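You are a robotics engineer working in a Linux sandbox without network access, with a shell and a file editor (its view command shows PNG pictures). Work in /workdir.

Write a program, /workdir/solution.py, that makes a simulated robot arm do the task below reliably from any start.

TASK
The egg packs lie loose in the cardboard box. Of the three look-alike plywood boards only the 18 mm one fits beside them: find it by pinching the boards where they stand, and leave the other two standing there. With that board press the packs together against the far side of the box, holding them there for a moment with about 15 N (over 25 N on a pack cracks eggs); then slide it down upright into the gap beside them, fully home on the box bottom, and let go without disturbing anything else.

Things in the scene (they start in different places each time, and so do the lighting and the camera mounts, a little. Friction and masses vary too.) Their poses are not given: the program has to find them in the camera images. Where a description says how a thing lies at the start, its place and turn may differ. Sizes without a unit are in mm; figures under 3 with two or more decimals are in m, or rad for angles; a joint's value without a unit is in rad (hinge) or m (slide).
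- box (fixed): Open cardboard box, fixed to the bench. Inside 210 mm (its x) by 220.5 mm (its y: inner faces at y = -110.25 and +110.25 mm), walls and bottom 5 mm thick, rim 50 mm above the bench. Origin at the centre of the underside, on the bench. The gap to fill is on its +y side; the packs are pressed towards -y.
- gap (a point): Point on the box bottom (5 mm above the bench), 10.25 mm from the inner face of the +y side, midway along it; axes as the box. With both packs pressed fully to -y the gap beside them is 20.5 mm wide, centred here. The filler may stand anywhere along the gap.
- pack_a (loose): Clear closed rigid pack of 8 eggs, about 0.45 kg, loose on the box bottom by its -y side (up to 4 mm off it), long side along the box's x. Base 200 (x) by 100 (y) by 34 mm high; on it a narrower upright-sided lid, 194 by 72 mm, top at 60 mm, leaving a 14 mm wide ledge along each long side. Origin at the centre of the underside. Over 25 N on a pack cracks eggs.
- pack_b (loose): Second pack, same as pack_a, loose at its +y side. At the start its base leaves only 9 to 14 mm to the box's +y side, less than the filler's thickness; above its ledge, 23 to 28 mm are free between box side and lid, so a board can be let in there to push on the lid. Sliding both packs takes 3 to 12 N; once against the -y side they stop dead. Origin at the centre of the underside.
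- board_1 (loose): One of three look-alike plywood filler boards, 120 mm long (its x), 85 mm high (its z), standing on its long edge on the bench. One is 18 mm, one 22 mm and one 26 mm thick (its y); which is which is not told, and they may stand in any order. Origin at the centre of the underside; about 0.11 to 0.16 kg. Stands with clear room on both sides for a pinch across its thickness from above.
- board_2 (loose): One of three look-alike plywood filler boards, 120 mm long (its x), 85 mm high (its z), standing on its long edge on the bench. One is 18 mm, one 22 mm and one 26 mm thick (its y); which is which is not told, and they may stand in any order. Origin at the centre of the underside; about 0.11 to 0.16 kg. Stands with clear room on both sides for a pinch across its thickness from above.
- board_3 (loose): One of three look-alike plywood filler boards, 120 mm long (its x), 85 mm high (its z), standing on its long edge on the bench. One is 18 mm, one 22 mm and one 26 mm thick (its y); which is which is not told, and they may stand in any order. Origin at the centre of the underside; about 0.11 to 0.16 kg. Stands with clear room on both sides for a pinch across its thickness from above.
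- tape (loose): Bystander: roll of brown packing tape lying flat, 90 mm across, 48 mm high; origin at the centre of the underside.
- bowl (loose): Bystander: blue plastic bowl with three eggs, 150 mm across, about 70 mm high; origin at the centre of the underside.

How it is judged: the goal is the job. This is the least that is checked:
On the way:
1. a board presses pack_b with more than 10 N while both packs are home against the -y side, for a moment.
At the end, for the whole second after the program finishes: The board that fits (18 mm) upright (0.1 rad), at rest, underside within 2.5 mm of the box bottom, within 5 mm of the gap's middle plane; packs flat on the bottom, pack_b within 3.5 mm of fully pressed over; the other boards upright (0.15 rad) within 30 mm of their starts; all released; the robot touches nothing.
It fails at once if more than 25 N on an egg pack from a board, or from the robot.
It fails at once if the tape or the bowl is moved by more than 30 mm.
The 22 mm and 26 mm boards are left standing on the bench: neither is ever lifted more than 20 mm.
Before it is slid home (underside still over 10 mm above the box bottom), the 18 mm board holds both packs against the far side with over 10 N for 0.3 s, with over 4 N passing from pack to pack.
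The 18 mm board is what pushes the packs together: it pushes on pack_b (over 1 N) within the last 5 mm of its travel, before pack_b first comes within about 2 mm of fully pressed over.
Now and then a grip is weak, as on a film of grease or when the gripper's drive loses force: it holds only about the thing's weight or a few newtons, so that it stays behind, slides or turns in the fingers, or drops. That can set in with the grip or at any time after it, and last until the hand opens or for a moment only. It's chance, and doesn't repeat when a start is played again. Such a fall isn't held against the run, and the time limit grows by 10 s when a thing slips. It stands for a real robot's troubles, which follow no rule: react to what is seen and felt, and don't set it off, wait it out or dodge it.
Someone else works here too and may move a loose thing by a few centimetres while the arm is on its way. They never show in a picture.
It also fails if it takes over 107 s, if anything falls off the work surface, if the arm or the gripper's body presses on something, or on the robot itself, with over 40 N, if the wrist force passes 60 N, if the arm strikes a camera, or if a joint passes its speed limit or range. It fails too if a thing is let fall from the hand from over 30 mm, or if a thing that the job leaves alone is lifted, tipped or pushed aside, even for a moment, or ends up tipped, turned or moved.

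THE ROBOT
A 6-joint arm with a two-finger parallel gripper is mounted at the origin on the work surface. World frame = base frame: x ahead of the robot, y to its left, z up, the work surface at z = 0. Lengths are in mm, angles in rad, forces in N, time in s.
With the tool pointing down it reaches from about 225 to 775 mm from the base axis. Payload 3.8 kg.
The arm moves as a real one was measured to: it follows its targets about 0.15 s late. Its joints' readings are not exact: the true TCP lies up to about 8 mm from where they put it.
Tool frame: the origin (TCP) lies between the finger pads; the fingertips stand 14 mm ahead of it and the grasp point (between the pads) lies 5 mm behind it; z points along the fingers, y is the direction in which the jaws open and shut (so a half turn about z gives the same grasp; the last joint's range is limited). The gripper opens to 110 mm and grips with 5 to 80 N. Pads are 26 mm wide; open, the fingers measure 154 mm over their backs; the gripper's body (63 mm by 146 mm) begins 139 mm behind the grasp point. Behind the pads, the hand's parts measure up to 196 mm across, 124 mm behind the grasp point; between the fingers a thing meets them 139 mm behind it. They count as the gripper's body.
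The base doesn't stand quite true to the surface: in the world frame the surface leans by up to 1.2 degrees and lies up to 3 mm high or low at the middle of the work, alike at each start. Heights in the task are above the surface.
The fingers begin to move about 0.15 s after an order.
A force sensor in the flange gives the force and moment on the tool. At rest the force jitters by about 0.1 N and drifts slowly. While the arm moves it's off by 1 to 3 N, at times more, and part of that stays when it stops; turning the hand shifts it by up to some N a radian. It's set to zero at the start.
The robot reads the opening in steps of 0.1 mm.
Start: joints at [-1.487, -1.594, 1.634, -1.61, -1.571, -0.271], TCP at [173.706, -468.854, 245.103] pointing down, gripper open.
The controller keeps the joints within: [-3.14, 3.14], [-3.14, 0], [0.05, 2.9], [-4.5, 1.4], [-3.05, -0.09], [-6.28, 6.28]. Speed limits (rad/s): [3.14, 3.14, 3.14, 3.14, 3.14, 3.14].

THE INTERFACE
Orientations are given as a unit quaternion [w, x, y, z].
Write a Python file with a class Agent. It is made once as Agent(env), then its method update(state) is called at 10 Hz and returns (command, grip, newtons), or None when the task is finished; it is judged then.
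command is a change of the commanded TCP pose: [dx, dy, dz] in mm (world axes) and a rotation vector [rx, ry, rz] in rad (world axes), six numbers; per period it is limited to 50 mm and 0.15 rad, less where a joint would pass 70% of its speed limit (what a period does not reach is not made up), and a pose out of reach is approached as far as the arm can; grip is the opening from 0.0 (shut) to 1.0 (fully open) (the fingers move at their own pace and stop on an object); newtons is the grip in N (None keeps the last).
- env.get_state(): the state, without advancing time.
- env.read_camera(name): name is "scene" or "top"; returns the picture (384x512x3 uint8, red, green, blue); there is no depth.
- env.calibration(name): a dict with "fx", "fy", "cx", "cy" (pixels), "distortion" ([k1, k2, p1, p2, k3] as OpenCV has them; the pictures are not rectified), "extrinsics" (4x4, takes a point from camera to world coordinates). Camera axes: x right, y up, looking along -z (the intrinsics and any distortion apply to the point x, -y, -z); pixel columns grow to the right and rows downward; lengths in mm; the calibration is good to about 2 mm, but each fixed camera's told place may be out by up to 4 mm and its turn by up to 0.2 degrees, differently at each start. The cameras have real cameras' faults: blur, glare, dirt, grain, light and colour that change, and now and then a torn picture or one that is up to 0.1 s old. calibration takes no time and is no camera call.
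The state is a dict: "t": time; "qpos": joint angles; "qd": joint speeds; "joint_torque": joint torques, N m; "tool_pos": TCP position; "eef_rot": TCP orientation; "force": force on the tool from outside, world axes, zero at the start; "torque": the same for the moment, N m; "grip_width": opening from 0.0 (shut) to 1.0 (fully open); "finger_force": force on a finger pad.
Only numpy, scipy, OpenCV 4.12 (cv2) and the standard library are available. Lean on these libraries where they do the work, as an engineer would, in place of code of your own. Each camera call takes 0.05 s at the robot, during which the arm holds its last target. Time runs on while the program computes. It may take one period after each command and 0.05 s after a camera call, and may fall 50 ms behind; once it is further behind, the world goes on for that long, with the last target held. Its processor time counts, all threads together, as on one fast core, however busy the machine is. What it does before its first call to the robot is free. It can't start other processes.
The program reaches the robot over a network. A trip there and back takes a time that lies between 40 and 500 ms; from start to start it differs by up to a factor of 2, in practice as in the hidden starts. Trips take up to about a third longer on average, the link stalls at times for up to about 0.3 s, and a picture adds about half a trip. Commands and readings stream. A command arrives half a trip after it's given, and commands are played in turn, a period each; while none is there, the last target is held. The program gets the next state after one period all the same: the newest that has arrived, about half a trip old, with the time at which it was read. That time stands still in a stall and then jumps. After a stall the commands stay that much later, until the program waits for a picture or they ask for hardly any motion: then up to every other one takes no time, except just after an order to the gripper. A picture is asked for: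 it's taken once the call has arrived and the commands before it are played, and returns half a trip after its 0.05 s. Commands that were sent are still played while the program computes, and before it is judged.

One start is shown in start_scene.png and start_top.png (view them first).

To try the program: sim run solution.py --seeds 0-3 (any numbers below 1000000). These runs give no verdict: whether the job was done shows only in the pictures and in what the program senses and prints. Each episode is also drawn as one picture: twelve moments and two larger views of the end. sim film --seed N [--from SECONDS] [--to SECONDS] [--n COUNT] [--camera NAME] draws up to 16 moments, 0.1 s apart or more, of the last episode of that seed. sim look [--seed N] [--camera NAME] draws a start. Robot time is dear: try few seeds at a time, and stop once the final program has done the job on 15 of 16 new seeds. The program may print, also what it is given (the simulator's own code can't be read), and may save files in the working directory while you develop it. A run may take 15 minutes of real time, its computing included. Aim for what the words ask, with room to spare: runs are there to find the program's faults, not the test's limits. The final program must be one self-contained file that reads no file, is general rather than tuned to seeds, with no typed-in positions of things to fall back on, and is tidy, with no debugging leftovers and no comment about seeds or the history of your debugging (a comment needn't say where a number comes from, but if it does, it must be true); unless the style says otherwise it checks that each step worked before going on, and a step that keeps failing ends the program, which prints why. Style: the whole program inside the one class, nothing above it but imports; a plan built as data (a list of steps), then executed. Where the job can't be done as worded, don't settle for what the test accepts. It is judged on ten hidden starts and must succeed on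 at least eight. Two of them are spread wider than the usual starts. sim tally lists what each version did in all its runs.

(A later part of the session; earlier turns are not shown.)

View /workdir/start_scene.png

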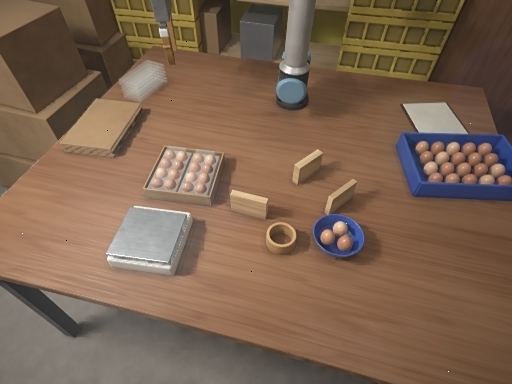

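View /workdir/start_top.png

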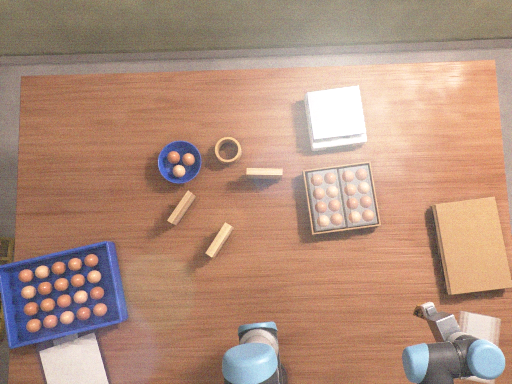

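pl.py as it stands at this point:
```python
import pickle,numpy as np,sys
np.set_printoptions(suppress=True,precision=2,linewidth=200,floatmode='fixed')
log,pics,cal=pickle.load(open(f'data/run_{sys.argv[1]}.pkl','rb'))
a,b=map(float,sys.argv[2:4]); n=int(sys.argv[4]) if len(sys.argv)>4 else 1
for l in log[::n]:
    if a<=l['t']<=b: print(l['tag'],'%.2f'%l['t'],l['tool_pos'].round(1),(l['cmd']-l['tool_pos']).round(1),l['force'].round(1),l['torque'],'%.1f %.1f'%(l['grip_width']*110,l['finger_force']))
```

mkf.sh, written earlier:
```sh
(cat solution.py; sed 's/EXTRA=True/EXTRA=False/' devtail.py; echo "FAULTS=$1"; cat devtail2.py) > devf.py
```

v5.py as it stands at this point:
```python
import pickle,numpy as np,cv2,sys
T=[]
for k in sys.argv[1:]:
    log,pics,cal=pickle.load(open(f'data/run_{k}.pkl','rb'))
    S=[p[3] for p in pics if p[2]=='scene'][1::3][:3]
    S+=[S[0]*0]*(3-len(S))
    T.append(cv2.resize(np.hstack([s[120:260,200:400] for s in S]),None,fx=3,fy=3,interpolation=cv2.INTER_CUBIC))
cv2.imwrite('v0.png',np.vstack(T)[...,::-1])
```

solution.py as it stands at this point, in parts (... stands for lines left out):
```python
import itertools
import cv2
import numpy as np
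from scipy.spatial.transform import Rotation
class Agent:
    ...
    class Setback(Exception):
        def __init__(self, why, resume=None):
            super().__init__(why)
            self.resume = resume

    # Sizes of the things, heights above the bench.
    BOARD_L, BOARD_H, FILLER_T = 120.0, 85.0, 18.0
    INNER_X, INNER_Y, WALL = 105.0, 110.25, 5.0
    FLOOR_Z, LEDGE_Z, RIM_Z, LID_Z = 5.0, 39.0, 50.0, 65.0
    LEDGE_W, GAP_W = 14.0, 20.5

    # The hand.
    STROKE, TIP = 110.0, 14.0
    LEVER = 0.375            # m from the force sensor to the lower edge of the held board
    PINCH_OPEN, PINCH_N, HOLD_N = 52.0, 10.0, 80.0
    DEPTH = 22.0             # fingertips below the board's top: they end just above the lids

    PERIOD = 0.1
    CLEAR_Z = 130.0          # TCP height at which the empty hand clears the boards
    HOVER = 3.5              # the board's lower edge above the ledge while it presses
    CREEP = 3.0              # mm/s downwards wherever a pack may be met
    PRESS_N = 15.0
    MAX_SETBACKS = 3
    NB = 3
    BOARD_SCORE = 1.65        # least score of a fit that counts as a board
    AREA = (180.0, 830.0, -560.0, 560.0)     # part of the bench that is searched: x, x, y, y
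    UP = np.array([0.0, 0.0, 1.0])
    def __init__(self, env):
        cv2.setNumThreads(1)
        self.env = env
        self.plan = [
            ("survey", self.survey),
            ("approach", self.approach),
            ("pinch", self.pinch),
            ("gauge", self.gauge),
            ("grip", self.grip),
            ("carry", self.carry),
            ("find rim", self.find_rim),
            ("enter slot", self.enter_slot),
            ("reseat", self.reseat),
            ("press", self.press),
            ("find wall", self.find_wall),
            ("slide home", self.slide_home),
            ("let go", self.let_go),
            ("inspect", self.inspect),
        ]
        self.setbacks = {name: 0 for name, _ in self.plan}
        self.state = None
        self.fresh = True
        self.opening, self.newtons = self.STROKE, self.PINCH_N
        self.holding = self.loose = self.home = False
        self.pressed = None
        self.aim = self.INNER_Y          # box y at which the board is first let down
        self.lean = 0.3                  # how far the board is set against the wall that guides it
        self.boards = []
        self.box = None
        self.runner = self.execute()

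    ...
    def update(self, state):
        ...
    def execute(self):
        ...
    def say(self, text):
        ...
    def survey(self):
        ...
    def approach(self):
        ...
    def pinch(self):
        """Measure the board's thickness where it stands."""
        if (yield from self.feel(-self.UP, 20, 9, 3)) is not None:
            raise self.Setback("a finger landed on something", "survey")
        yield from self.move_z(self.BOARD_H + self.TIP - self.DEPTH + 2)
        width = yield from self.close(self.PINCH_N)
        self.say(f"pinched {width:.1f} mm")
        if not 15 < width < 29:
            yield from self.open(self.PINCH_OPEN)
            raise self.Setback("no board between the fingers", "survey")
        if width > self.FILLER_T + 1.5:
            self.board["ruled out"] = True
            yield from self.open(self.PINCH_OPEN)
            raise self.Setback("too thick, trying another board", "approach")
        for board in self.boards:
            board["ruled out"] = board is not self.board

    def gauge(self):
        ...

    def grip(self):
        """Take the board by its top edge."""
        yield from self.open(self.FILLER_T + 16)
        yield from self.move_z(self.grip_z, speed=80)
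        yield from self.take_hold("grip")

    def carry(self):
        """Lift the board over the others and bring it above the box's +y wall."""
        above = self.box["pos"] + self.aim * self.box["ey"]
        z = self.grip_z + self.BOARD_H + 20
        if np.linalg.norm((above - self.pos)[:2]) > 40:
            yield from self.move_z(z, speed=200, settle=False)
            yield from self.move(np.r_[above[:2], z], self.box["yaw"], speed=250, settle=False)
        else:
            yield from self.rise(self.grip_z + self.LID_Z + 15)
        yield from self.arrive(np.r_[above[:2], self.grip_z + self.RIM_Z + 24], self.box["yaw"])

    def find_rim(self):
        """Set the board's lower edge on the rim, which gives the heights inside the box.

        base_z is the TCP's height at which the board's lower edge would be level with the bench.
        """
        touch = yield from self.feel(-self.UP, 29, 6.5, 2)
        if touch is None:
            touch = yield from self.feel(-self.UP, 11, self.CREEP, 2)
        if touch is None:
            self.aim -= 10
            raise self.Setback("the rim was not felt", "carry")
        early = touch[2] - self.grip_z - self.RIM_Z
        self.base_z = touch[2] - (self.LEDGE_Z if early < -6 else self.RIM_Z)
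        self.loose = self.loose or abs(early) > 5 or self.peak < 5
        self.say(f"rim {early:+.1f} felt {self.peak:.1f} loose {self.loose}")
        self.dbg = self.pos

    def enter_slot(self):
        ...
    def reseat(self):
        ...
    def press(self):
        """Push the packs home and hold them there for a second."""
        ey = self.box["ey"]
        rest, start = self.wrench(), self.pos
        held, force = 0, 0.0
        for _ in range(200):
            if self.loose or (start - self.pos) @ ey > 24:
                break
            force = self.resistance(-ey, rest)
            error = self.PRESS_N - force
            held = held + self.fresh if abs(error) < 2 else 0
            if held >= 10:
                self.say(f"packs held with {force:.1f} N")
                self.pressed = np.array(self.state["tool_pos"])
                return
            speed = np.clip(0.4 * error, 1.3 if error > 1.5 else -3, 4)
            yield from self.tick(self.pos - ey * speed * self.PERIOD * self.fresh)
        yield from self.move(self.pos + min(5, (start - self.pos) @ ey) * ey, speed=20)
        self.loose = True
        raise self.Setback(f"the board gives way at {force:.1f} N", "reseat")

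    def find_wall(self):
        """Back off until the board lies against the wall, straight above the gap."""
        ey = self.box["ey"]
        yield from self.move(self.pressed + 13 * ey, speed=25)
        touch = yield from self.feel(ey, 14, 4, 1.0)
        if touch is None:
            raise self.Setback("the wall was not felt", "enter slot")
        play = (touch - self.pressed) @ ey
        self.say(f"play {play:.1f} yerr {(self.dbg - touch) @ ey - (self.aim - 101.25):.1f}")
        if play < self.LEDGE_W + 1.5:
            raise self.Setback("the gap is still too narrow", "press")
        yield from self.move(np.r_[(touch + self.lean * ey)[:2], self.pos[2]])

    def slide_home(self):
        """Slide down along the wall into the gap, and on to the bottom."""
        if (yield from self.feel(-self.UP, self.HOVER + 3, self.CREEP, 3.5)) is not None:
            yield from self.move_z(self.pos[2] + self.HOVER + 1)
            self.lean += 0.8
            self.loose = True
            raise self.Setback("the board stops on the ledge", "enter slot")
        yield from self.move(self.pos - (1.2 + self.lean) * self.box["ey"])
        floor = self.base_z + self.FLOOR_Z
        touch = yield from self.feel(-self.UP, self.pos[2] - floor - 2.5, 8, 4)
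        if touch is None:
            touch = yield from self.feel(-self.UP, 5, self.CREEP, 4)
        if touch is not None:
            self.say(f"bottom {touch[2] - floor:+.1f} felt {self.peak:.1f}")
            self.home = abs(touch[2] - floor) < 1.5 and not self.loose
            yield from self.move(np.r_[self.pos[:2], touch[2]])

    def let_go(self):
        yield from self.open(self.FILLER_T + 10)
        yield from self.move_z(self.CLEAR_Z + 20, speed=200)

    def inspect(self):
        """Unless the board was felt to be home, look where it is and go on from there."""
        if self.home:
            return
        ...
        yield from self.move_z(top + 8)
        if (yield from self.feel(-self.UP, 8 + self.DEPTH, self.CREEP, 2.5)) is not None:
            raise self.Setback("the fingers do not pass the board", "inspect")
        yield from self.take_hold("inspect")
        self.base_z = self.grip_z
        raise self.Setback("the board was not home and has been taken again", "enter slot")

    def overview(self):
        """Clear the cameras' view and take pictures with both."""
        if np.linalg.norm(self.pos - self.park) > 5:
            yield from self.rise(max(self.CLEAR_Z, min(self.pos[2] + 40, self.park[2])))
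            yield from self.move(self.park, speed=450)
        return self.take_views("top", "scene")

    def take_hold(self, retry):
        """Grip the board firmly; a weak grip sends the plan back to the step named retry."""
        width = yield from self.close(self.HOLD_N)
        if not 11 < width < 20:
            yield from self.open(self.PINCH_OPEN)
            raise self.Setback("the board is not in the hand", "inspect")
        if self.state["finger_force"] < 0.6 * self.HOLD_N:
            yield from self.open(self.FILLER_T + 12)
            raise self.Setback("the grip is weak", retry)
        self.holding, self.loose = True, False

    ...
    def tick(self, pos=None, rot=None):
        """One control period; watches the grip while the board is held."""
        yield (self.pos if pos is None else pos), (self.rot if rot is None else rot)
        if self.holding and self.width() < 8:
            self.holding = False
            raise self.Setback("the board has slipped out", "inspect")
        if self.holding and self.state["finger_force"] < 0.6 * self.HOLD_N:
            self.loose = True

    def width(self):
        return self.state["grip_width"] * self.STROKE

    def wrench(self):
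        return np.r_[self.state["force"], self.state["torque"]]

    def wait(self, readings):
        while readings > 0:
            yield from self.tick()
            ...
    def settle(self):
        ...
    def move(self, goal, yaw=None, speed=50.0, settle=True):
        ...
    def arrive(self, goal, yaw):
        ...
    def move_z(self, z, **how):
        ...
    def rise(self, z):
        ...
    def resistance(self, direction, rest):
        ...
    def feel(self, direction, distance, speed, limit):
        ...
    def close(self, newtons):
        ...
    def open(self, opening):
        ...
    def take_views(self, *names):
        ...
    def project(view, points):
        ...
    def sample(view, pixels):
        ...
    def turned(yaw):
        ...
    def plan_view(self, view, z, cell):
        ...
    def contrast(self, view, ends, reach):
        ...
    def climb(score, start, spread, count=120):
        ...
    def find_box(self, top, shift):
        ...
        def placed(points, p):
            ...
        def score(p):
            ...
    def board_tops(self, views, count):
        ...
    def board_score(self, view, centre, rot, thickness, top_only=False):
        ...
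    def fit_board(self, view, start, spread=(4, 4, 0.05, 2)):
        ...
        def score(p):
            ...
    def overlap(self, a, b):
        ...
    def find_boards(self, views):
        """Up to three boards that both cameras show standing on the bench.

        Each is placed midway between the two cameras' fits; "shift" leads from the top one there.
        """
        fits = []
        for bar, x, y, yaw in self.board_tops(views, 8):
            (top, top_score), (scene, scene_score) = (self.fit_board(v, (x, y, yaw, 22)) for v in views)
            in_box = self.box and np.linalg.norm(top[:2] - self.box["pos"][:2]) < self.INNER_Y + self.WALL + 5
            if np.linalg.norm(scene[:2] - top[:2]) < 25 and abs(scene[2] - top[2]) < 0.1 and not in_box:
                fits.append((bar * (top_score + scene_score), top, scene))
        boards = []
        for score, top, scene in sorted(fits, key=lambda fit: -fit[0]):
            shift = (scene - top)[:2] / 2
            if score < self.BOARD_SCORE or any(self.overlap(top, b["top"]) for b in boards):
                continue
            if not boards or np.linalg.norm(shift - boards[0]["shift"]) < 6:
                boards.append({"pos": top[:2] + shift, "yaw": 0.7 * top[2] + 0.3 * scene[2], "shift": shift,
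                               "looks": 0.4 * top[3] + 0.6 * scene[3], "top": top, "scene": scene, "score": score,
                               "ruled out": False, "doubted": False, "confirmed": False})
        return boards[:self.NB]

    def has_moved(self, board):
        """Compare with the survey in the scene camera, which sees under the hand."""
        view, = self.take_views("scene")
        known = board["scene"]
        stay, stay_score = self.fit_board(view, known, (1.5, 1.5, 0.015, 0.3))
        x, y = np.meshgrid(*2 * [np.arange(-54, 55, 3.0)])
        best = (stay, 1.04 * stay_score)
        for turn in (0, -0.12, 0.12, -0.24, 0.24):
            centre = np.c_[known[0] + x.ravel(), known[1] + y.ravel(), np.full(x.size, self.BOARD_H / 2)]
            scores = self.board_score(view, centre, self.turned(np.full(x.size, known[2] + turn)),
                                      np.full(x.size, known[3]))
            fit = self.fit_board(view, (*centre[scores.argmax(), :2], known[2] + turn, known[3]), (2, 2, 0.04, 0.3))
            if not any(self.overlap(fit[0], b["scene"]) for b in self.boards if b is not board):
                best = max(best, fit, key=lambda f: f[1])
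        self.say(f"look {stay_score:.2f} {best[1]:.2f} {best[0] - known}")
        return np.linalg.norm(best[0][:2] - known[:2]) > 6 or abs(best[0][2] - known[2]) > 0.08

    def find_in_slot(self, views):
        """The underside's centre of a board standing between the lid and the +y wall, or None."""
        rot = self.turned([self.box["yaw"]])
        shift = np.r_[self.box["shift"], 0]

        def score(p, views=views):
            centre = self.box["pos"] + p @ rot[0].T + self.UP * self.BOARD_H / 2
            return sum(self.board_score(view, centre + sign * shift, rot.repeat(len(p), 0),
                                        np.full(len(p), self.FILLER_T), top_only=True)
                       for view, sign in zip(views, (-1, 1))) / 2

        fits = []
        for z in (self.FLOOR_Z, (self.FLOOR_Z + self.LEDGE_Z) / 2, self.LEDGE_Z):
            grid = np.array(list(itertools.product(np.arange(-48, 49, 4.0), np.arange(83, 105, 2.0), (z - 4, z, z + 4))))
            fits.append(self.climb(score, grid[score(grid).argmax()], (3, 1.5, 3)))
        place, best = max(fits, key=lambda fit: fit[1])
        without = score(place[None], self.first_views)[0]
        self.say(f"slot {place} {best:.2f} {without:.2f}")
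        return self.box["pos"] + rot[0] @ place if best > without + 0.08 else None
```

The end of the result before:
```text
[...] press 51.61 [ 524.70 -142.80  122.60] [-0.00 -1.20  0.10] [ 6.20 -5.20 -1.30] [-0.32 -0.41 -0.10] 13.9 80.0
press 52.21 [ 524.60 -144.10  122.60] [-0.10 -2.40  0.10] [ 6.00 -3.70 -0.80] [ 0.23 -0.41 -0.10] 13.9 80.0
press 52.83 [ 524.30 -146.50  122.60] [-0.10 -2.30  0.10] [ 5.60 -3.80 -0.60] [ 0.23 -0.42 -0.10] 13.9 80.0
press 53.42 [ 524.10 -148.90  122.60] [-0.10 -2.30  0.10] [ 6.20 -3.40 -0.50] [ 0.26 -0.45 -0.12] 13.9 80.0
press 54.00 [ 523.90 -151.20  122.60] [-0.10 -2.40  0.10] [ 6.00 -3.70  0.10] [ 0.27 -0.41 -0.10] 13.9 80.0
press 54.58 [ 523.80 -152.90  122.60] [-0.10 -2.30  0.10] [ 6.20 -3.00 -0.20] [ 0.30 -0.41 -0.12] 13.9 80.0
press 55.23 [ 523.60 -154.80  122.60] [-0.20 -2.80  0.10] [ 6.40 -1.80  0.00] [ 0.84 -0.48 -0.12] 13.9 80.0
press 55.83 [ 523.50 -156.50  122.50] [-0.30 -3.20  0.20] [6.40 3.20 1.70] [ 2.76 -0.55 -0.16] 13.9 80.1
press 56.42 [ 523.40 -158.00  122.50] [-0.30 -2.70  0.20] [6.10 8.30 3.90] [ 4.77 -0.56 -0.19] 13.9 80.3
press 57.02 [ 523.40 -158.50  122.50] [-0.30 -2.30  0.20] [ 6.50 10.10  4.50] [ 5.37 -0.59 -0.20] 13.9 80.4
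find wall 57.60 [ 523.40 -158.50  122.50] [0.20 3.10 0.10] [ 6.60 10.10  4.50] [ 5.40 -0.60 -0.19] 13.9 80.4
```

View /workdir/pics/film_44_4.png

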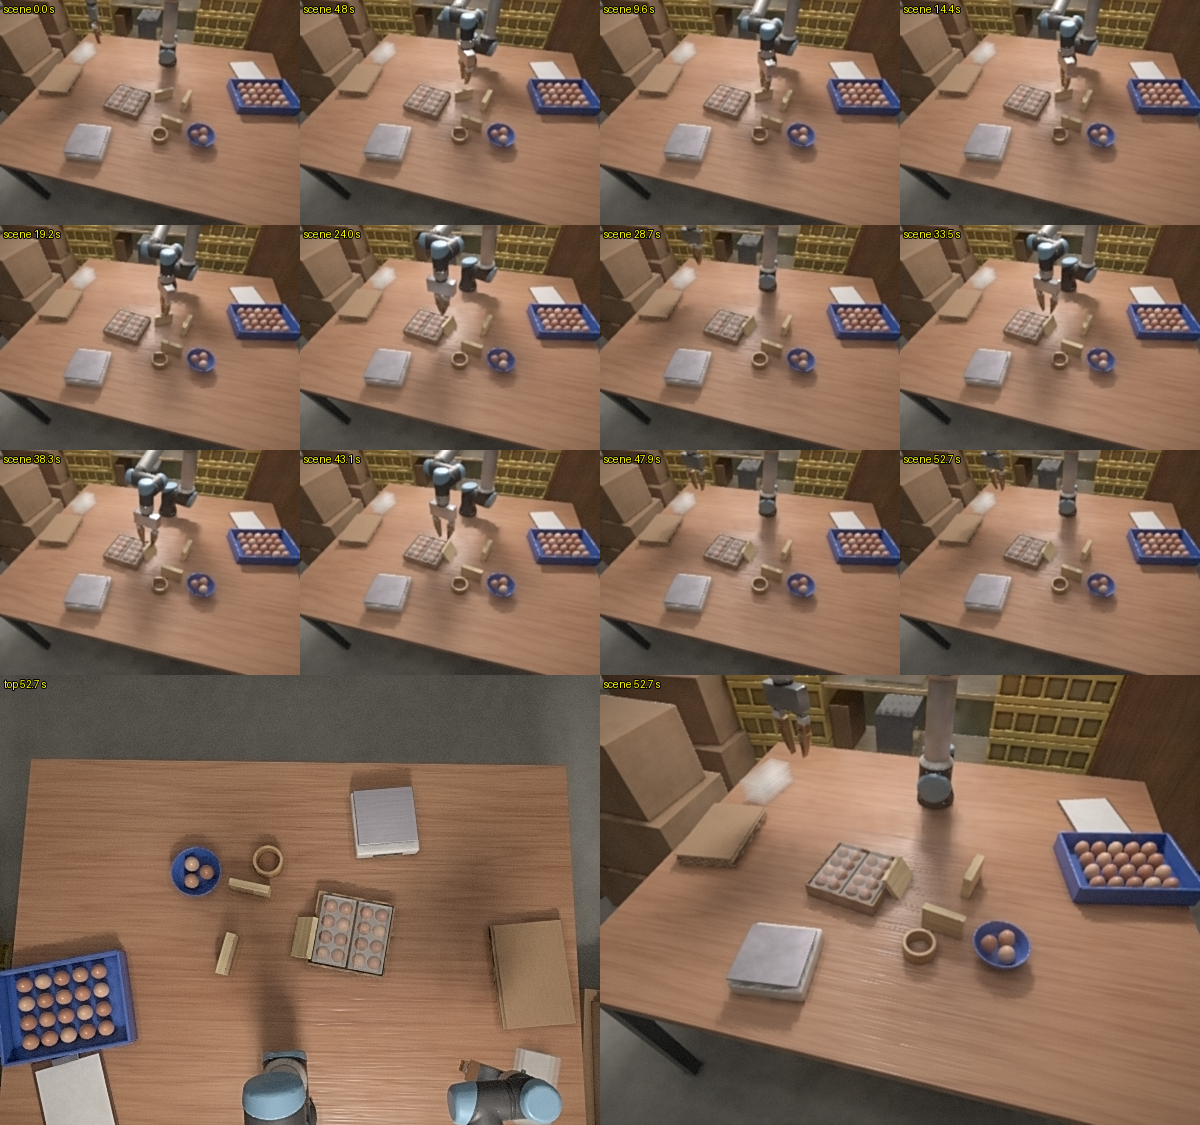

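```bash
cd /workdir; cat > ed4.py <<'E'
s=open('solution.py').read()
def rep(a,b):
    global s
    assert s.count(a)==1,a
    s=s.replace(a,b)
rep('''        if width > self.FILLER_T + 1.5:
            self.board''','''        if width > self.FILLER_T + 1.5:
            if self.grip_z is not None and (yield from self.right_leaning_board()):
                raise self.Setback("the fallen board was leaning and has been taken as it was", "carry")
            self.board''')
rep('''    def take_hold(self''','''    def right_leaning_board(self):
        """A leaning board reads too thick: ease it off the bench, so that the pads square it up."""
        z = self.pos[2]
        yield from self.move_z(z + 12)
        if 5 < (yield from self.close(self.HOLD_N)) < self.FILLER_T - 0.5:
            self.holding = self.loose = True
        else:
            yield from self.move_z(z, speed=10)
        return self.holding

    def take_hold(self''')
rep('''            ("carry", self.carry),''','''            ("lift", self.lift),
            ("carry", self.carry),''')
i=s.index("    def carry(self):"); j=s.index("    def find_rim")
s=s[:i]+'''    def lift(self):
        """Lift the board clear of the others, or put it straight back if the grip weakens."""
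        yield from self.move_z(self.grip_z + self.CARRY_Z, speed=200, settle=False)
        if self.grip_is_weak():
            yield from self.move_z(self.grip_z + self.DEPTH, speed=150)
            yield from self.feel(-self.UP, self.DEPTH, 8, 2)
            yield from self.open(self.PINCH_OPEN)
            raise self.Setback("the grip has weakened; the board is back on the bench", "approach")

    def carry(self):
        """Bring the board above the box's +y wall."""
        above = (self.box["pos"] + self.aim * self.box["ey"])[:2]
        z = self.grip_z + self.CARRY_Z
        yield from self.rise(z)
        yield from self.move(np.r_[above, z], self.box["yaw"], speed=250, settle=False)
        yield from self.arrive(np.r_[above, self.grip_z + self.RIM_Z + 24], self.box["yaw"])

'''+s[j:]
rep("    HOVER = 3.5 ","    CARRY_Z = 105.0          # height of the carried board's lower edge\n    HOVER = 3.5 ")
rep('''        if self.state["finger_force"] < 0.6 * self.HOLD_N:
            yield from self.open(self.FILLER_T + 12)''','''        if self.grip_is_weak():
            yield from self.open(self.FILLER_T + 12)''')
rep('''if self.holding and self.state["finger_force"] < 0.6 * self.HOLD_N:''','''if self.holding and self.grip_is_weak():''')
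rep('''    def wrench(self):''','''    def grip_is_weak(self):
        return self.state["finger_force"] < 0.6 * self.HOLD_N

    def wrench(self):''')
rep("self.width() < 8:","self.width() < 3:")
rep("if not 11 < width < 20:","if not 9 < width < 20:")
rep("self.LEDGE_W + 1.5:","self.LEDGE_W + 0.5:")
rep("1.3 if error > 1.5 else -3","1.3 if error > 1.2 else -3")
rep("if abs(error) < 2 else 0","if -2 < error < 1.2 else 0")
rep('''        self.say(f"rim {early:+.1f} felt {self.peak:.1f} loose {self.loose}")
        self.dbg = self.pos
''','')
rep('''        self.say(f"play {play:.1f} yerr {(self.dbg - touch) @ ey - (self.aim - 101.25):.1f}")
''','')
rep('''        play = (touch - self.pressed) @ ey
        if play <''','''        if (touch - self.pressed) @ ey <''')
rep('''            self.say(f"bottom {touch[2] - floor:+.1f} felt {self.peak:.1f}")
''','''            self.say(f"stopped {touch[2] - floor:+.1f} mm from the box bottom")
''')
rep('''            yield from self.move(np.r_[self.pos[:2], touch[2]])
''','')
rep('''        self.say(f"look {stay_score:.2f} {best[1]:.2f} {best[0] - known}")
''','')
rep('''        self.say(f"slot {place} {best:.2f} {without:.2f}")
''','')
rep("    NB = 3\n",""); rep("boards[:self.NB]","boards[:3]")
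rep(''' "scene": scene, "score": score,''',''' "scene": scene,''')
rep("    LEDGE_W, GAP_W = 14.0, 20.5\n","    LEDGE_W = 14.0\n")
i=s.index("        self.state = None\n"); j=s.index("        self.runner =")
s=s[:i]+'''        self.step = self.state = None
        self.fresh = True                # the latest state is newer than the one before
        self.pos = self.rot = self.park = None
        self.opening, self.newtons = self.STROKE, self.PINCH_N
        self.boards = []
        self.board = self.box = self.first_views = None
        self.grip_z = None               # TCP height when it grips the board standing on the bench
        self.base_z = None               # the same, as measured at the box
        self.pressed = None              # TCP place while the packs were held home
        self.aim = self.INNER_Y          # box y at which the board is first let down
        self.lean = 0.3                  # how far the board is set against the wall that guides it
        self.peak = 0.0
        self.holding = False
        self.loose = False               # the board may have shifted in the fingers
        self.home = False                # the board was felt to reach the box bottom
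'''+s[j:]
rep('''        """Set the board's lower edge on the rim, which gives the heights inside the box.

        base_z is the TCP's height at which the board's lower edge would be level with the bench.
        """''','''        """Set the board's lower edge on the rim (or else the ledge), which gives the heights in the box."""''')
rep('''    def let_go(self):
''','''    def let_go(self):
        """Open the fingers a little and draw them off upwards."""
''')
rep('''    def overview(self):''','''    # ------------------------------------------------------------------ parts of steps

    def overview(self):''')
rep('''standing between the lid and the +y wall, or None."""''','''standing between the lid and the +y wall, or None.

        The fit must be clearly better than in the first pictures, when the slot was empty.
        """''')
rep('''            grid = np.array(list(itertools.product(np.arange(-48, 49, 4.0), np.arange(83, 105, 2.0), (z - 4, z, z + 4))))''','''            axes = np.arange(-48, 49, 4.0), np.arange(83, 105, 2.0), (z - 4, z, z + 4)
            grid = np.array(list(itertools.product(*axes)))''')
open('solution.py','w').write(s)
E
python ed4.py
cat > t7.py <<'E'
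# offline: does has_moved notice shifts of the target? (remembered place is displaced instead of the board)
import pickle,numpy as np,glob,copy
from solution import Agent
class E:
    def __init__(s,pics,cal): s.p=list(pics); s.cal=cal
    def calibration(s,n): return s.cal[n]
    def read_camera(s,n): p=s.p.pop(0); assert p[2]==n; return p[3]
for k in (390749,398946,427002,387287,421005,398161):
    log,pics,cal=pickle.load(open(f'data/run_{k}.pkl','rb'))
    a=Agent(E(pics[:6]+pics[6:9]*40,cal)); a.boards=a.find_boards(a.take_views('top','scene'))
    b=min(a.boards,key=lambda b:b['looks']); s0=b['scene'].copy(); r=[int(a.has_moved(b))]
    for d in (14,25,40):
        r.append('|')
        for an in np.arange(8)*np.pi/4+s0[2]:
            b['scene']=s0+[d*np.cos(an),d*np.sin(an),0,0]; r.append(int(a.has_moved(b)))
    print(k,*r)
for f in glob.glob('data/run_*'):
    log=pickle.load(open(f,'rb'))[0]; P=[l for l in log if l['tag']=='press']
    if P: F=np.array([np.linalg.norm(l['force']-P[0]['force']) for l in P]); print(f,'median push',np.median(F[5:25]).round(1),'max',F.max().round(1))
E
python t7.py
sh mkf.sh "{390749:('carry',0.7,19,6),425750:('lift',0.1,'weak',999),397147:('enter slot',3.2,19,8)}"; sim run devf.py --seeds 4,10,11
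```

```text
390749 0 | 1 1 1 1 1 1 1 1 | 1 1 1 1 1 1 1 1 | 1 1 1 1 1 1 1 1
398946 0 | 1 1 1 1 1 1 1 1 | 1 1 1 1 1 1 1 1 | 1 1 1 1 1 1 1 1
427002 0 | 1 1 1 1 1 1 1 1 | 1 1 1 1 1 1 1 1 | 1 1 1 1 1 1 1 1
387287 0 | 1 1 1 1 1 1 1 1 | 1 1 1 1 1 1 1 1 | 1 1 1 1 1 1 1 1
421005 0 | 1 1 1 1 1 1 1 1 | 1 1 1 1 1 1 1 1 | 1 1 1 1 1 1 1 1
398161 0 | 1 1 1 1 1 1 1 1 | 1 1 1 1 1 1 1 1 | 1 1 1 1 1 1 1 1
data/run_397147.pkl median push 1.7 max 17.8
data/run_427002.pkl median push 3.1 max 17.3
data/run_425750.pkl median push 1.6 max 16.7
data/run_413042.pkl median push 1.8 max 16.1
data/run_421005.pkl median push 1.1 max 15.7
data/run_404986.pkl median push 1.8 max 17.0
data/run_387287.pkl median push 1.2 max 16.0
data/run_390079.pkl median push 2.2 max 16.3
data/run_399772.pkl median push 1.6 max 16.4
data/run_398946.pkl median push 1.7 max 16.4
data/run_398161.pkl median push 1.3 max 15.9
seed 4: stopped at 44.75 s: the force at the wrist passed 60 N (44.75 s, 1.03 s of it while the program computed)
  peaks (forces smoothed over 0.04 s; joint_speed as a share of its limit): {'wrist_N': 60.25, 'joint_speed': 0.39}
  printed:
    fault ('carry', 0.7, 19, 6)
    [ 12.8 s] pinched 17.2 mm
    [ 24.1 s] carry: the board has slipped out
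    [ 27.2 s] inspect: the board stands on the bench
    [ 41.7 s] pinched 24.1 mm
seed 10: ran (82.58 s, 0.46 s of it while the program computed)
  peaks (forces smoothed over 0.04 s; joint_speed as a share of its limit): {'wrist_N': 16.13, 'joint_speed': 0.47}
  printed:
    fault ('lift', 0.1, 'weak', 999)
    [ 12.4 s] pinched 17.2 mm
    [ 26.9 s] lift: the grip has weakened; the board is back on the bench
    [ 35.5 s] pinched 17.2 mm
    [ 66.1 s] packs held with 15.7 N
    [ 79.3 s] stopped +0.0 mm from the box bottom
    [ 81.1 s] done: the 18 mm board stands in the gap
    key 425750 approach@0.0 pinch@7.3 gauge@12.4 grip@17.9 lift@20.7 approach@26.9 pinch@30.6 gauge@35.5 grip@40.7 lift@43.4 carry@44.2 find rim@47.1 enter slot@52.0 press@61.0 find wall@66.1 slide home@70.3 let go@79.3 inspect@81.1
    Fz {'gauge': 13, 'find rim': 15, 'slide home': 11}
    hold [15.36  4.03] [17.48 80.02]
seed 11: ran (76.98 s, 0.33 s of it while the program computed)
  peaks (forces smoothed over 0.04 s; joint_speed as a share of its limit): {'wrist_N': 34.1, 'joint_speed': 0.49}
  printed:
    fault ('enter slot', 3.2, 19, 8)
    [ 13.4 s] pinched 17.2 mm
    [ 38.6 s] enter slot: stopped as if on the rim
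    [ 44.0 s] the grip is doubtful: gripping anew on the ledge
    [ 58.5 s] packs held with 14.7 N
    [ 73.7 s] stopped -0.4 mm from the box bottom
    [ 75.5 s] done: the 18 mm board stands in the gap
    key 397147 approach@0.0 pinch@8.0 gauge@13.4 grip@19.1 lift@22.1 carry@22.9 find rim@26.1 enter slot@31.3 reseat@44.0 press@54.1 find wall@58.5 slide home@63.2 let go@73.7 inspect@75.5
    Fz {'gauge': 13, 'find rim': 33, 'enter slot': 14, 'reseat': 12, 'press': 6, 'slide home': 20}
    hold [14.3  0. ] [19.07 80.14]
seed 4 drawn, picture: /workdir/pics/film_47_4.png
seed 10 drawn, picture: /workdir/pics/film_47_10.png
seed 11 drawn, picture: /workdir/pics/film_47_11.png
3 run
```

```bash
cd /workdir; sim film --seed 4 --from 41.2 --to 44.7 --n 6; cat >> devtail2.py <<'E'
    def tick(s,*a):
        yield from super().tick(*a)
        if s.step=='pinch' and s.grip_z is not None and s.opening<5: print(round(s.state['t'],1),s.state['tool_pos'][2].round(1),s.state['force'].round(1),round(s.width(),1),end=' | ')
E
```

View /workdir/pics/film_47_4.png

```text
picture: /workdir/pics/part_1_4.png
```

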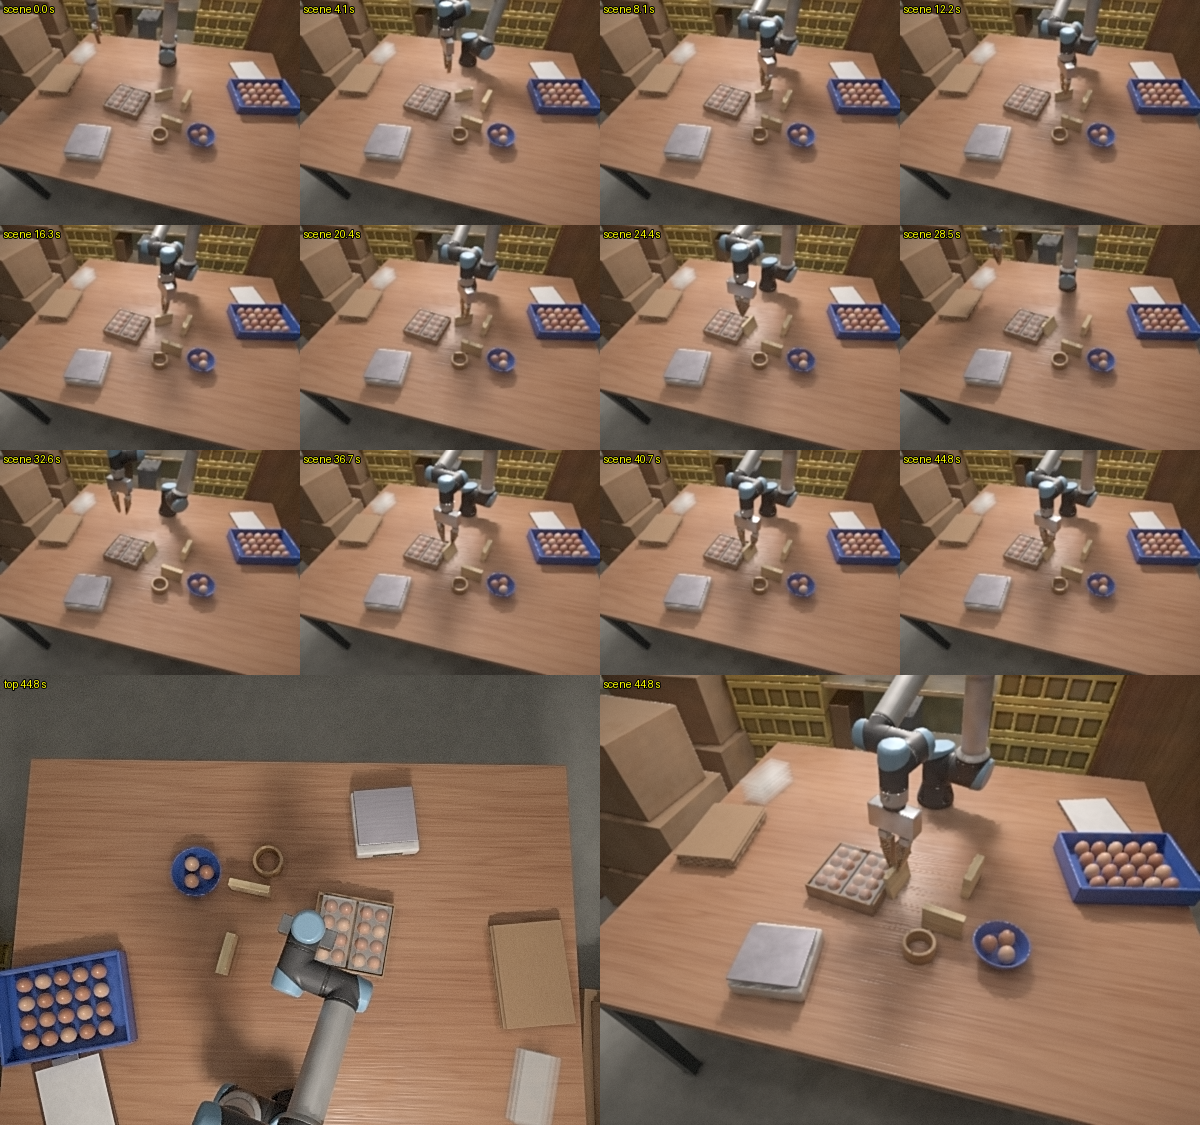

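```bash
cd /workdir; cat > ed5.py <<'E'
s=open('solution.py').read()
i=s.index("    def right_leaning_board"); j=s.index("    def take_hold")
s=s[:i]+'''    def right_leaning_board(self):
        """A board that leans on the box reads too thick: ease it free, so that the pads square it up."""
        across = self.turned([self.board["yaw"]])[0][:, 1]
        away = across * np.sign((self.pos - self.box["pos"]) @ across)
        yield from self.move(self.pos + 18 * away + 12 * self.UP, speed=25)
        if 15 < self.width() < self.FILLER_T + 1.5:
            yield from self.take_hold("survey")
            self.loose = True
        else:
            yield from self.feel(-self.UP, 12, self.CREEP, 2)
        return self.holding

'''+s[j:]
open('solution.py','w').write(s)
E
python ed5.py; sh mkf.sh "{390749:('carry',0.7,19,6),409643:('carry',0.3,19,6)}"; sim run devf.py --seeds 4,12
```

```text
seed 4: ran (40.63 s, 1.36 s of it while the program computed)
  peaks (forces smoothed over 0.04 s; joint_speed as a share of its limit): {'wrist_N': 15.88, 'joint_speed': 0.39}
  printed:
    fault ('carry', 0.7, 19, 6)
    [ 12.5 s] pinched 17.2 mm
    [ 21.6 s] grip: the grip is weak
    [ 26.1 s] carry: the board has slipped out
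    [ 29.2 s] inspect: the board is not seen standing anywhere; it may have toppled
    [ 29.2 s] approach: no standing board is left that could be the 18 mm one
    [ 29.2 s] approach: no standing board is left that could be the 18 mm one
    [ 29.2 s] approach: no standing board is left that could be the 18 mm one
    [ 29.2 s] approach: no standing board is left that could be the 18 mm one
    [ 29.2 s] giving up at step 'approach'
    key 390749 approach@0.0 pinch@7.2 gauge@12.5 grip@18.0 lift@23.4 carry@24.2 inspect@26.1 approach@29.2
    Fz {'gauge': 16}
    hold [6.09 0.  ] [19.07 80.  ]
seed 12: ran (39.59 s, 1.82 s of it while the program computed)
  peaks (forces smoothed over 0.04 s; joint_speed as a share of its limit): {'wrist_N': 12.79, 'joint_speed': 0.48}
  printed:
    fault ('carry', 0.3, 19, 6)
    [ 12.8 s] pinched 17.2 mm
    [ 21.6 s] grip: the grip is weak
    [ 25.5 s] carry: the board has slipped out
    [ 28.6 s] inspect: the board is not seen standing anywhere; it may have toppled
    [ 28.6 s] approach: no standing board is left that could be the 18 mm one
    [ 28.6 s] approach: no standing board is left that could be the 18 mm one
    [ 28.6 s] approach: no standing board is left that could be the 18 mm one
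    [ 28.6 s] approach: no standing board is left that could be the 18 mm one
    [ 28.6 s] giving up at step 'approach'
    key 409643 approach@0.0 pinch@7.7 gauge@12.8 grip@18.1 lift@23.2 carry@24.0 inspect@25.5 approach@28.6
    Fz {'gauge': 13}
    hold [12.18  0.  ] [19.07 80.  ]
seed 4 drawn, picture: /workdir/pics/film_49_4.png
seed 12 drawn, picture: /workdir/pics/film_49_12.png
2 run
```

View /workdir/pics/film_49_12.png

```bash
cd /workdir; python pl.py 390749 19.8 23.5 2; python pl.py 409643 19.8 23.5 2; sim tally
```

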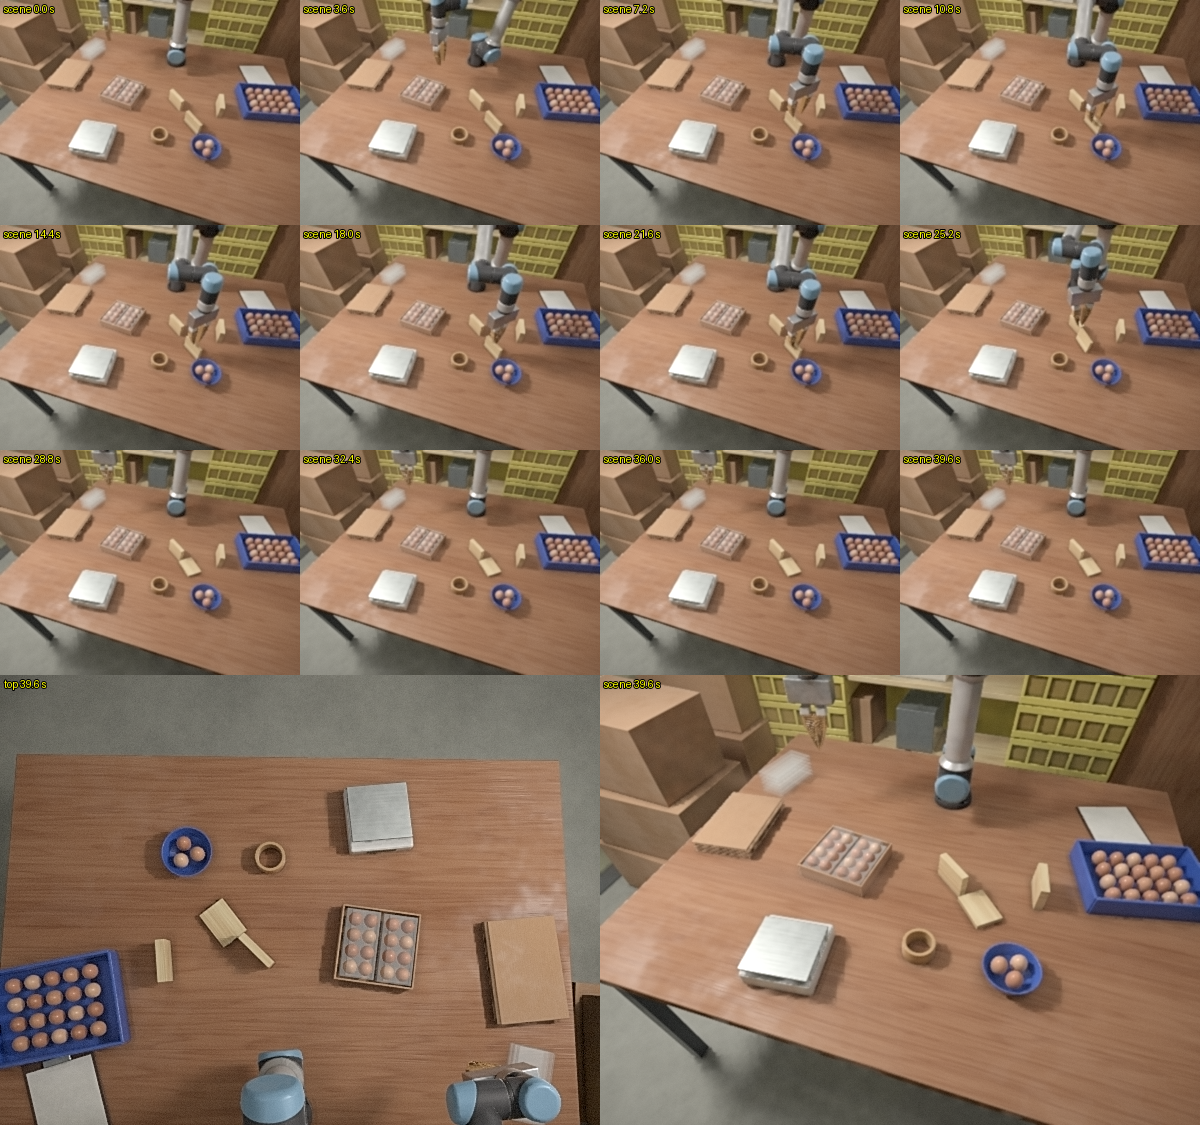

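```text
grip 19.93 [436.00  47.40  80.20] [ 0.00  0.00 -0.00] [1.00 0.20 0.30] [ 0.02 -0.06  0.01] 34.0 0.0
grip 20.09 [436.00  47.40  80.20] [ 0.00  0.00 -0.00] [ 0.80 -0.10  0.30] [ 0.02 -0.06  0.01] 34.0 0.0
grip 20.31 [436.00  47.40  80.20] [ 0.00  0.00 -0.00] [ 1.00 -0.00  0.30] [ 0.02 -0.05  0.00] 34.0 0.0
grip 20.50 [436.00  47.40  80.20] [ 0.00 -0.00 -0.00] [ 1.00 -0.10  0.50] [ 0.02 -0.06  0.00] 24.9 0.0
grip 20.70 [435.90  47.40  80.20] [ 0.00 -0.00  0.00] [ 1.10  0.20 -0.50] [ 0.05 -0.07  0.01] 15.6 58.9
grip 20.92 [435.90  47.40  80.10] [ 0.10 -0.00  0.10] [ 0.90 -0.00 -0.80] [ 0.03 -0.07  0.01] 16.3 20.5
grip 21.11 [435.90  47.40  80.10] [ 0.10 -0.00  0.10] [ 1.10 -0.00 -0.70] [ 0.03 -0.06  0.01] 16.4 19.5
grip 21.32 [435.90  47.40  80.10] [ 0.10 -0.00  0.10] [ 0.80  0.10 -0.50] [ 0.03 -0.06  0.01] 16.4 19.5
grip 21.51 [435.90  47.40  80.10] [ 0.10 -0.00  0.10] [ 1.00  0.30 -0.60] [ 0.03 -0.05  0.01] 16.4 19.5
grip 21.71 [436.00  47.40  80.20] [ 0.00 -0.00  0.00] [0.90 0.20 0.50] [ 0.03 -0.05  0.01] 29.8 0.0
grip 21.91 [436.00  47.40  80.20] [ 0.00 -0.00  0.00] [0.70 0.10 0.50] [ 0.03 -0.05  0.01] 30.1 0.0
grip 22.11 [436.00  47.40  80.20] [0.00 0.00 0.00] [0.90 0.20 0.30] [ 0.03 -0.05  0.01] 33.5 0.0
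grip 22.32 [436.00  47.40  80.20] [ 0.00  0.00 -0.00] [0.60 0.10 0.70] [ 0.03 -0.06  0.01] 34.0 0.0
grip 22.49 [436.00  47.40  80.20] [-0.00  0.00 -0.00] [0.80 0.20 0.70] [ 0.03 -0.05  0.01] 34.0 0.0
grip 22.67 [436.00  47.40  80.20] [0.00 0.00 0.00] [0.90 0.30 0.40] [ 0.03 -0.05  0.01] 34.0 0.0
grip 22.93 [436.00  47.40  80.20] [ 0.00  0.00 -0.00] [ 0.80 -0.00  0.40] [ 0.03 -0.05  0.01] 23.3 0.0
grip 23.12 [436.00  47.40  80.20] [-0.00 -0.00 -0.00] [1.00 0.20 0.40] [ 0.08 -0.15  0.01] 14.8 59.8
grip 23.32 [436.00  47.40  80.20] [-0.00 -0.00 -0.00] [1.20 0.30 0.40] [ 0.07 -0.13  0.01] 13.8 80.0
grip 19.84 [621.80 216.30  80.40] [ 0.00 -0.00 -0.10] [0.70 2.40 0.20] [-0.06  0.01 -0.05] 34.0 0.0
grip 20.03 [621.90 216.30  80.40] [ 0.00  0.00 -0.00] [0.50 2.60 0.30] [-0.07 -0.00 -0.05] 34.0 0.0
grip 20.24 [621.90 216.30  80.40] [0.00 0.00 0.00] [0.50 2.40 0.30] [-0.07 -0.00 -0.06] 34.0 0.0
grip 20.44 [621.90 216.30  80.40] [ 0.00 -0.00 -0.00] [0.50 2.50 0.40] [-0.06  0.00 -0.05] 25.7 0.0
grip 20.63 [621.90 216.30  80.40] [ 0.00  0.00 -0.00] [0.60 2.30 0.10] [-0.10 -0.04 -0.05] 16.3 22.3
grip 20.82 [621.90 216.30  80.40] [-0.00  0.00 -0.00] [0.60 2.30 0.20] [-0.12 -0.05 -0.05] 14.7 52.3
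grip 21.03 [621.90 216.30  80.40] [-0.00  0.00  0.00] [0.50 2.40 0.30] [-0.11 -0.04 -0.05] 15.5 35.2
grip 21.23 [621.90 216.30  80.40] [0.00 0.00 0.00] [0.40 2.40 0.00] [-0.11 -0.03 -0.06] 15.5 35.2
grip 21.43 [621.90 216.30  80.40] [-0.00  0.00 -0.00] [0.60 2.50 0.10] [-0.10 -0.04 -0.05] 15.5 35.2
grip 21.61 [621.90 216.30  80.40] [ 0.00 -0.00 -0.00] [0.50 2.40 0.20] [-0.07 -0.00 -0.06] 28.6 0.0
grip 21.82 [621.90 216.30  80.40] [ 0.00 -0.00  0.00] [0.40 2.60 0.20] [-0.07  0.00 -0.05] 29.9 0.0
grip 22.04 [621.90 216.30  80.40] [ 0.00 -0.00  0.00] [0.40 2.40 0.10] [-0.08  0.00 -0.05] 32.8 0.0
grip 22.23 [621.90 216.30  80.40] [0.00 0.00 0.00] [0.40 2.50 0.20] [-0.07  0.00 -0.05] 34.0 0.0
grip 22.43 [621.90 216.30  80.40] [0.00 0.00 0.00] [0.70 2.70 0.20] [-0.07 -0.00 -0.06] 34.0 0.0
grip 22.62 [621.90 216.30  80.40] [ 0.00 -0.00 -0.00] [0.30 2.50 0.20] [-0.07 -0.00 -0.06] 31.2 0.0
grip 22.84 [621.90 216.30  80.40] [ 0.00 -0.00 -0.00] [0.40 2.50 0.10] [-0.07 -0.01 -0.06] 20.8 0.0
grip 23.04 [621.90 216.30  80.40] [-0.00  0.00 -0.00] [0.50 2.30 0.30] [-0.11 -0.05 -0.05] 13.8 80.0
lift 23.23 [621.90 216.30  80.40] [-0.00  0.00  4.50] [0.50 2.50 0.00] [-0.11 -0.04 -0.05] 13.8 80.0
lift 23.44 [621.90 216.30  80.40] [-0.00  0.00 33.20] [0.40 2.30 0.00] [-0.11 -0.05 -0.05] 13.8 80.0
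version 1, probe.py: 1 runs, on seeds 0; peak wrist force 0 N, highest fall 0 mm, largest shift of a thing to be left alone 0 mm
version 2, probe.py: 20 runs, on seeds 0-19; peak wrist force 0 N, highest fall 0 mm, largest shift of a thing to be left alone 0 mm
version 3, exp1.py: 1 runs, on seeds 3; peak wrist force 30 N, highest fall 0 mm, largest shift of a thing to be left alone 0 mm
version 4, dev.py: 4 runs, on seeds 0-3; peak wrist force 38 N, highest fall 0 mm, largest shift of a thing to be left alone 0 mm
version 5, dev.py: 8 runs, on seeds 4-11; peak wrist force 39 N, highest fall 0 mm, largest shift of a thing to be left alone 0 mm
version 6, devf.py: 4 runs, on seeds 0-3; peak wrist force 22 N, highest fall 0 mm, largest shift of a thing to be left alone 0 mm
version 7, devf.py: 6 runs, on seeds 4-9; peak wrist force 29 N, highest fall 33 mm, largest shift of a thing to be left alone 0 mm
version 8, devf.py: 3 runs, on seeds 4,10-11; peak wrist force 60 N, highest fall 33 mm, largest shift of a thing to be left alone 0 mm
version 9, devf.py: 2 runs, on seeds 4,12; peak wrist force 16 N, highest fall 76 mm, largest shift of a thing to be left alone 0 mm
The program as it stands hasn't run.
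```

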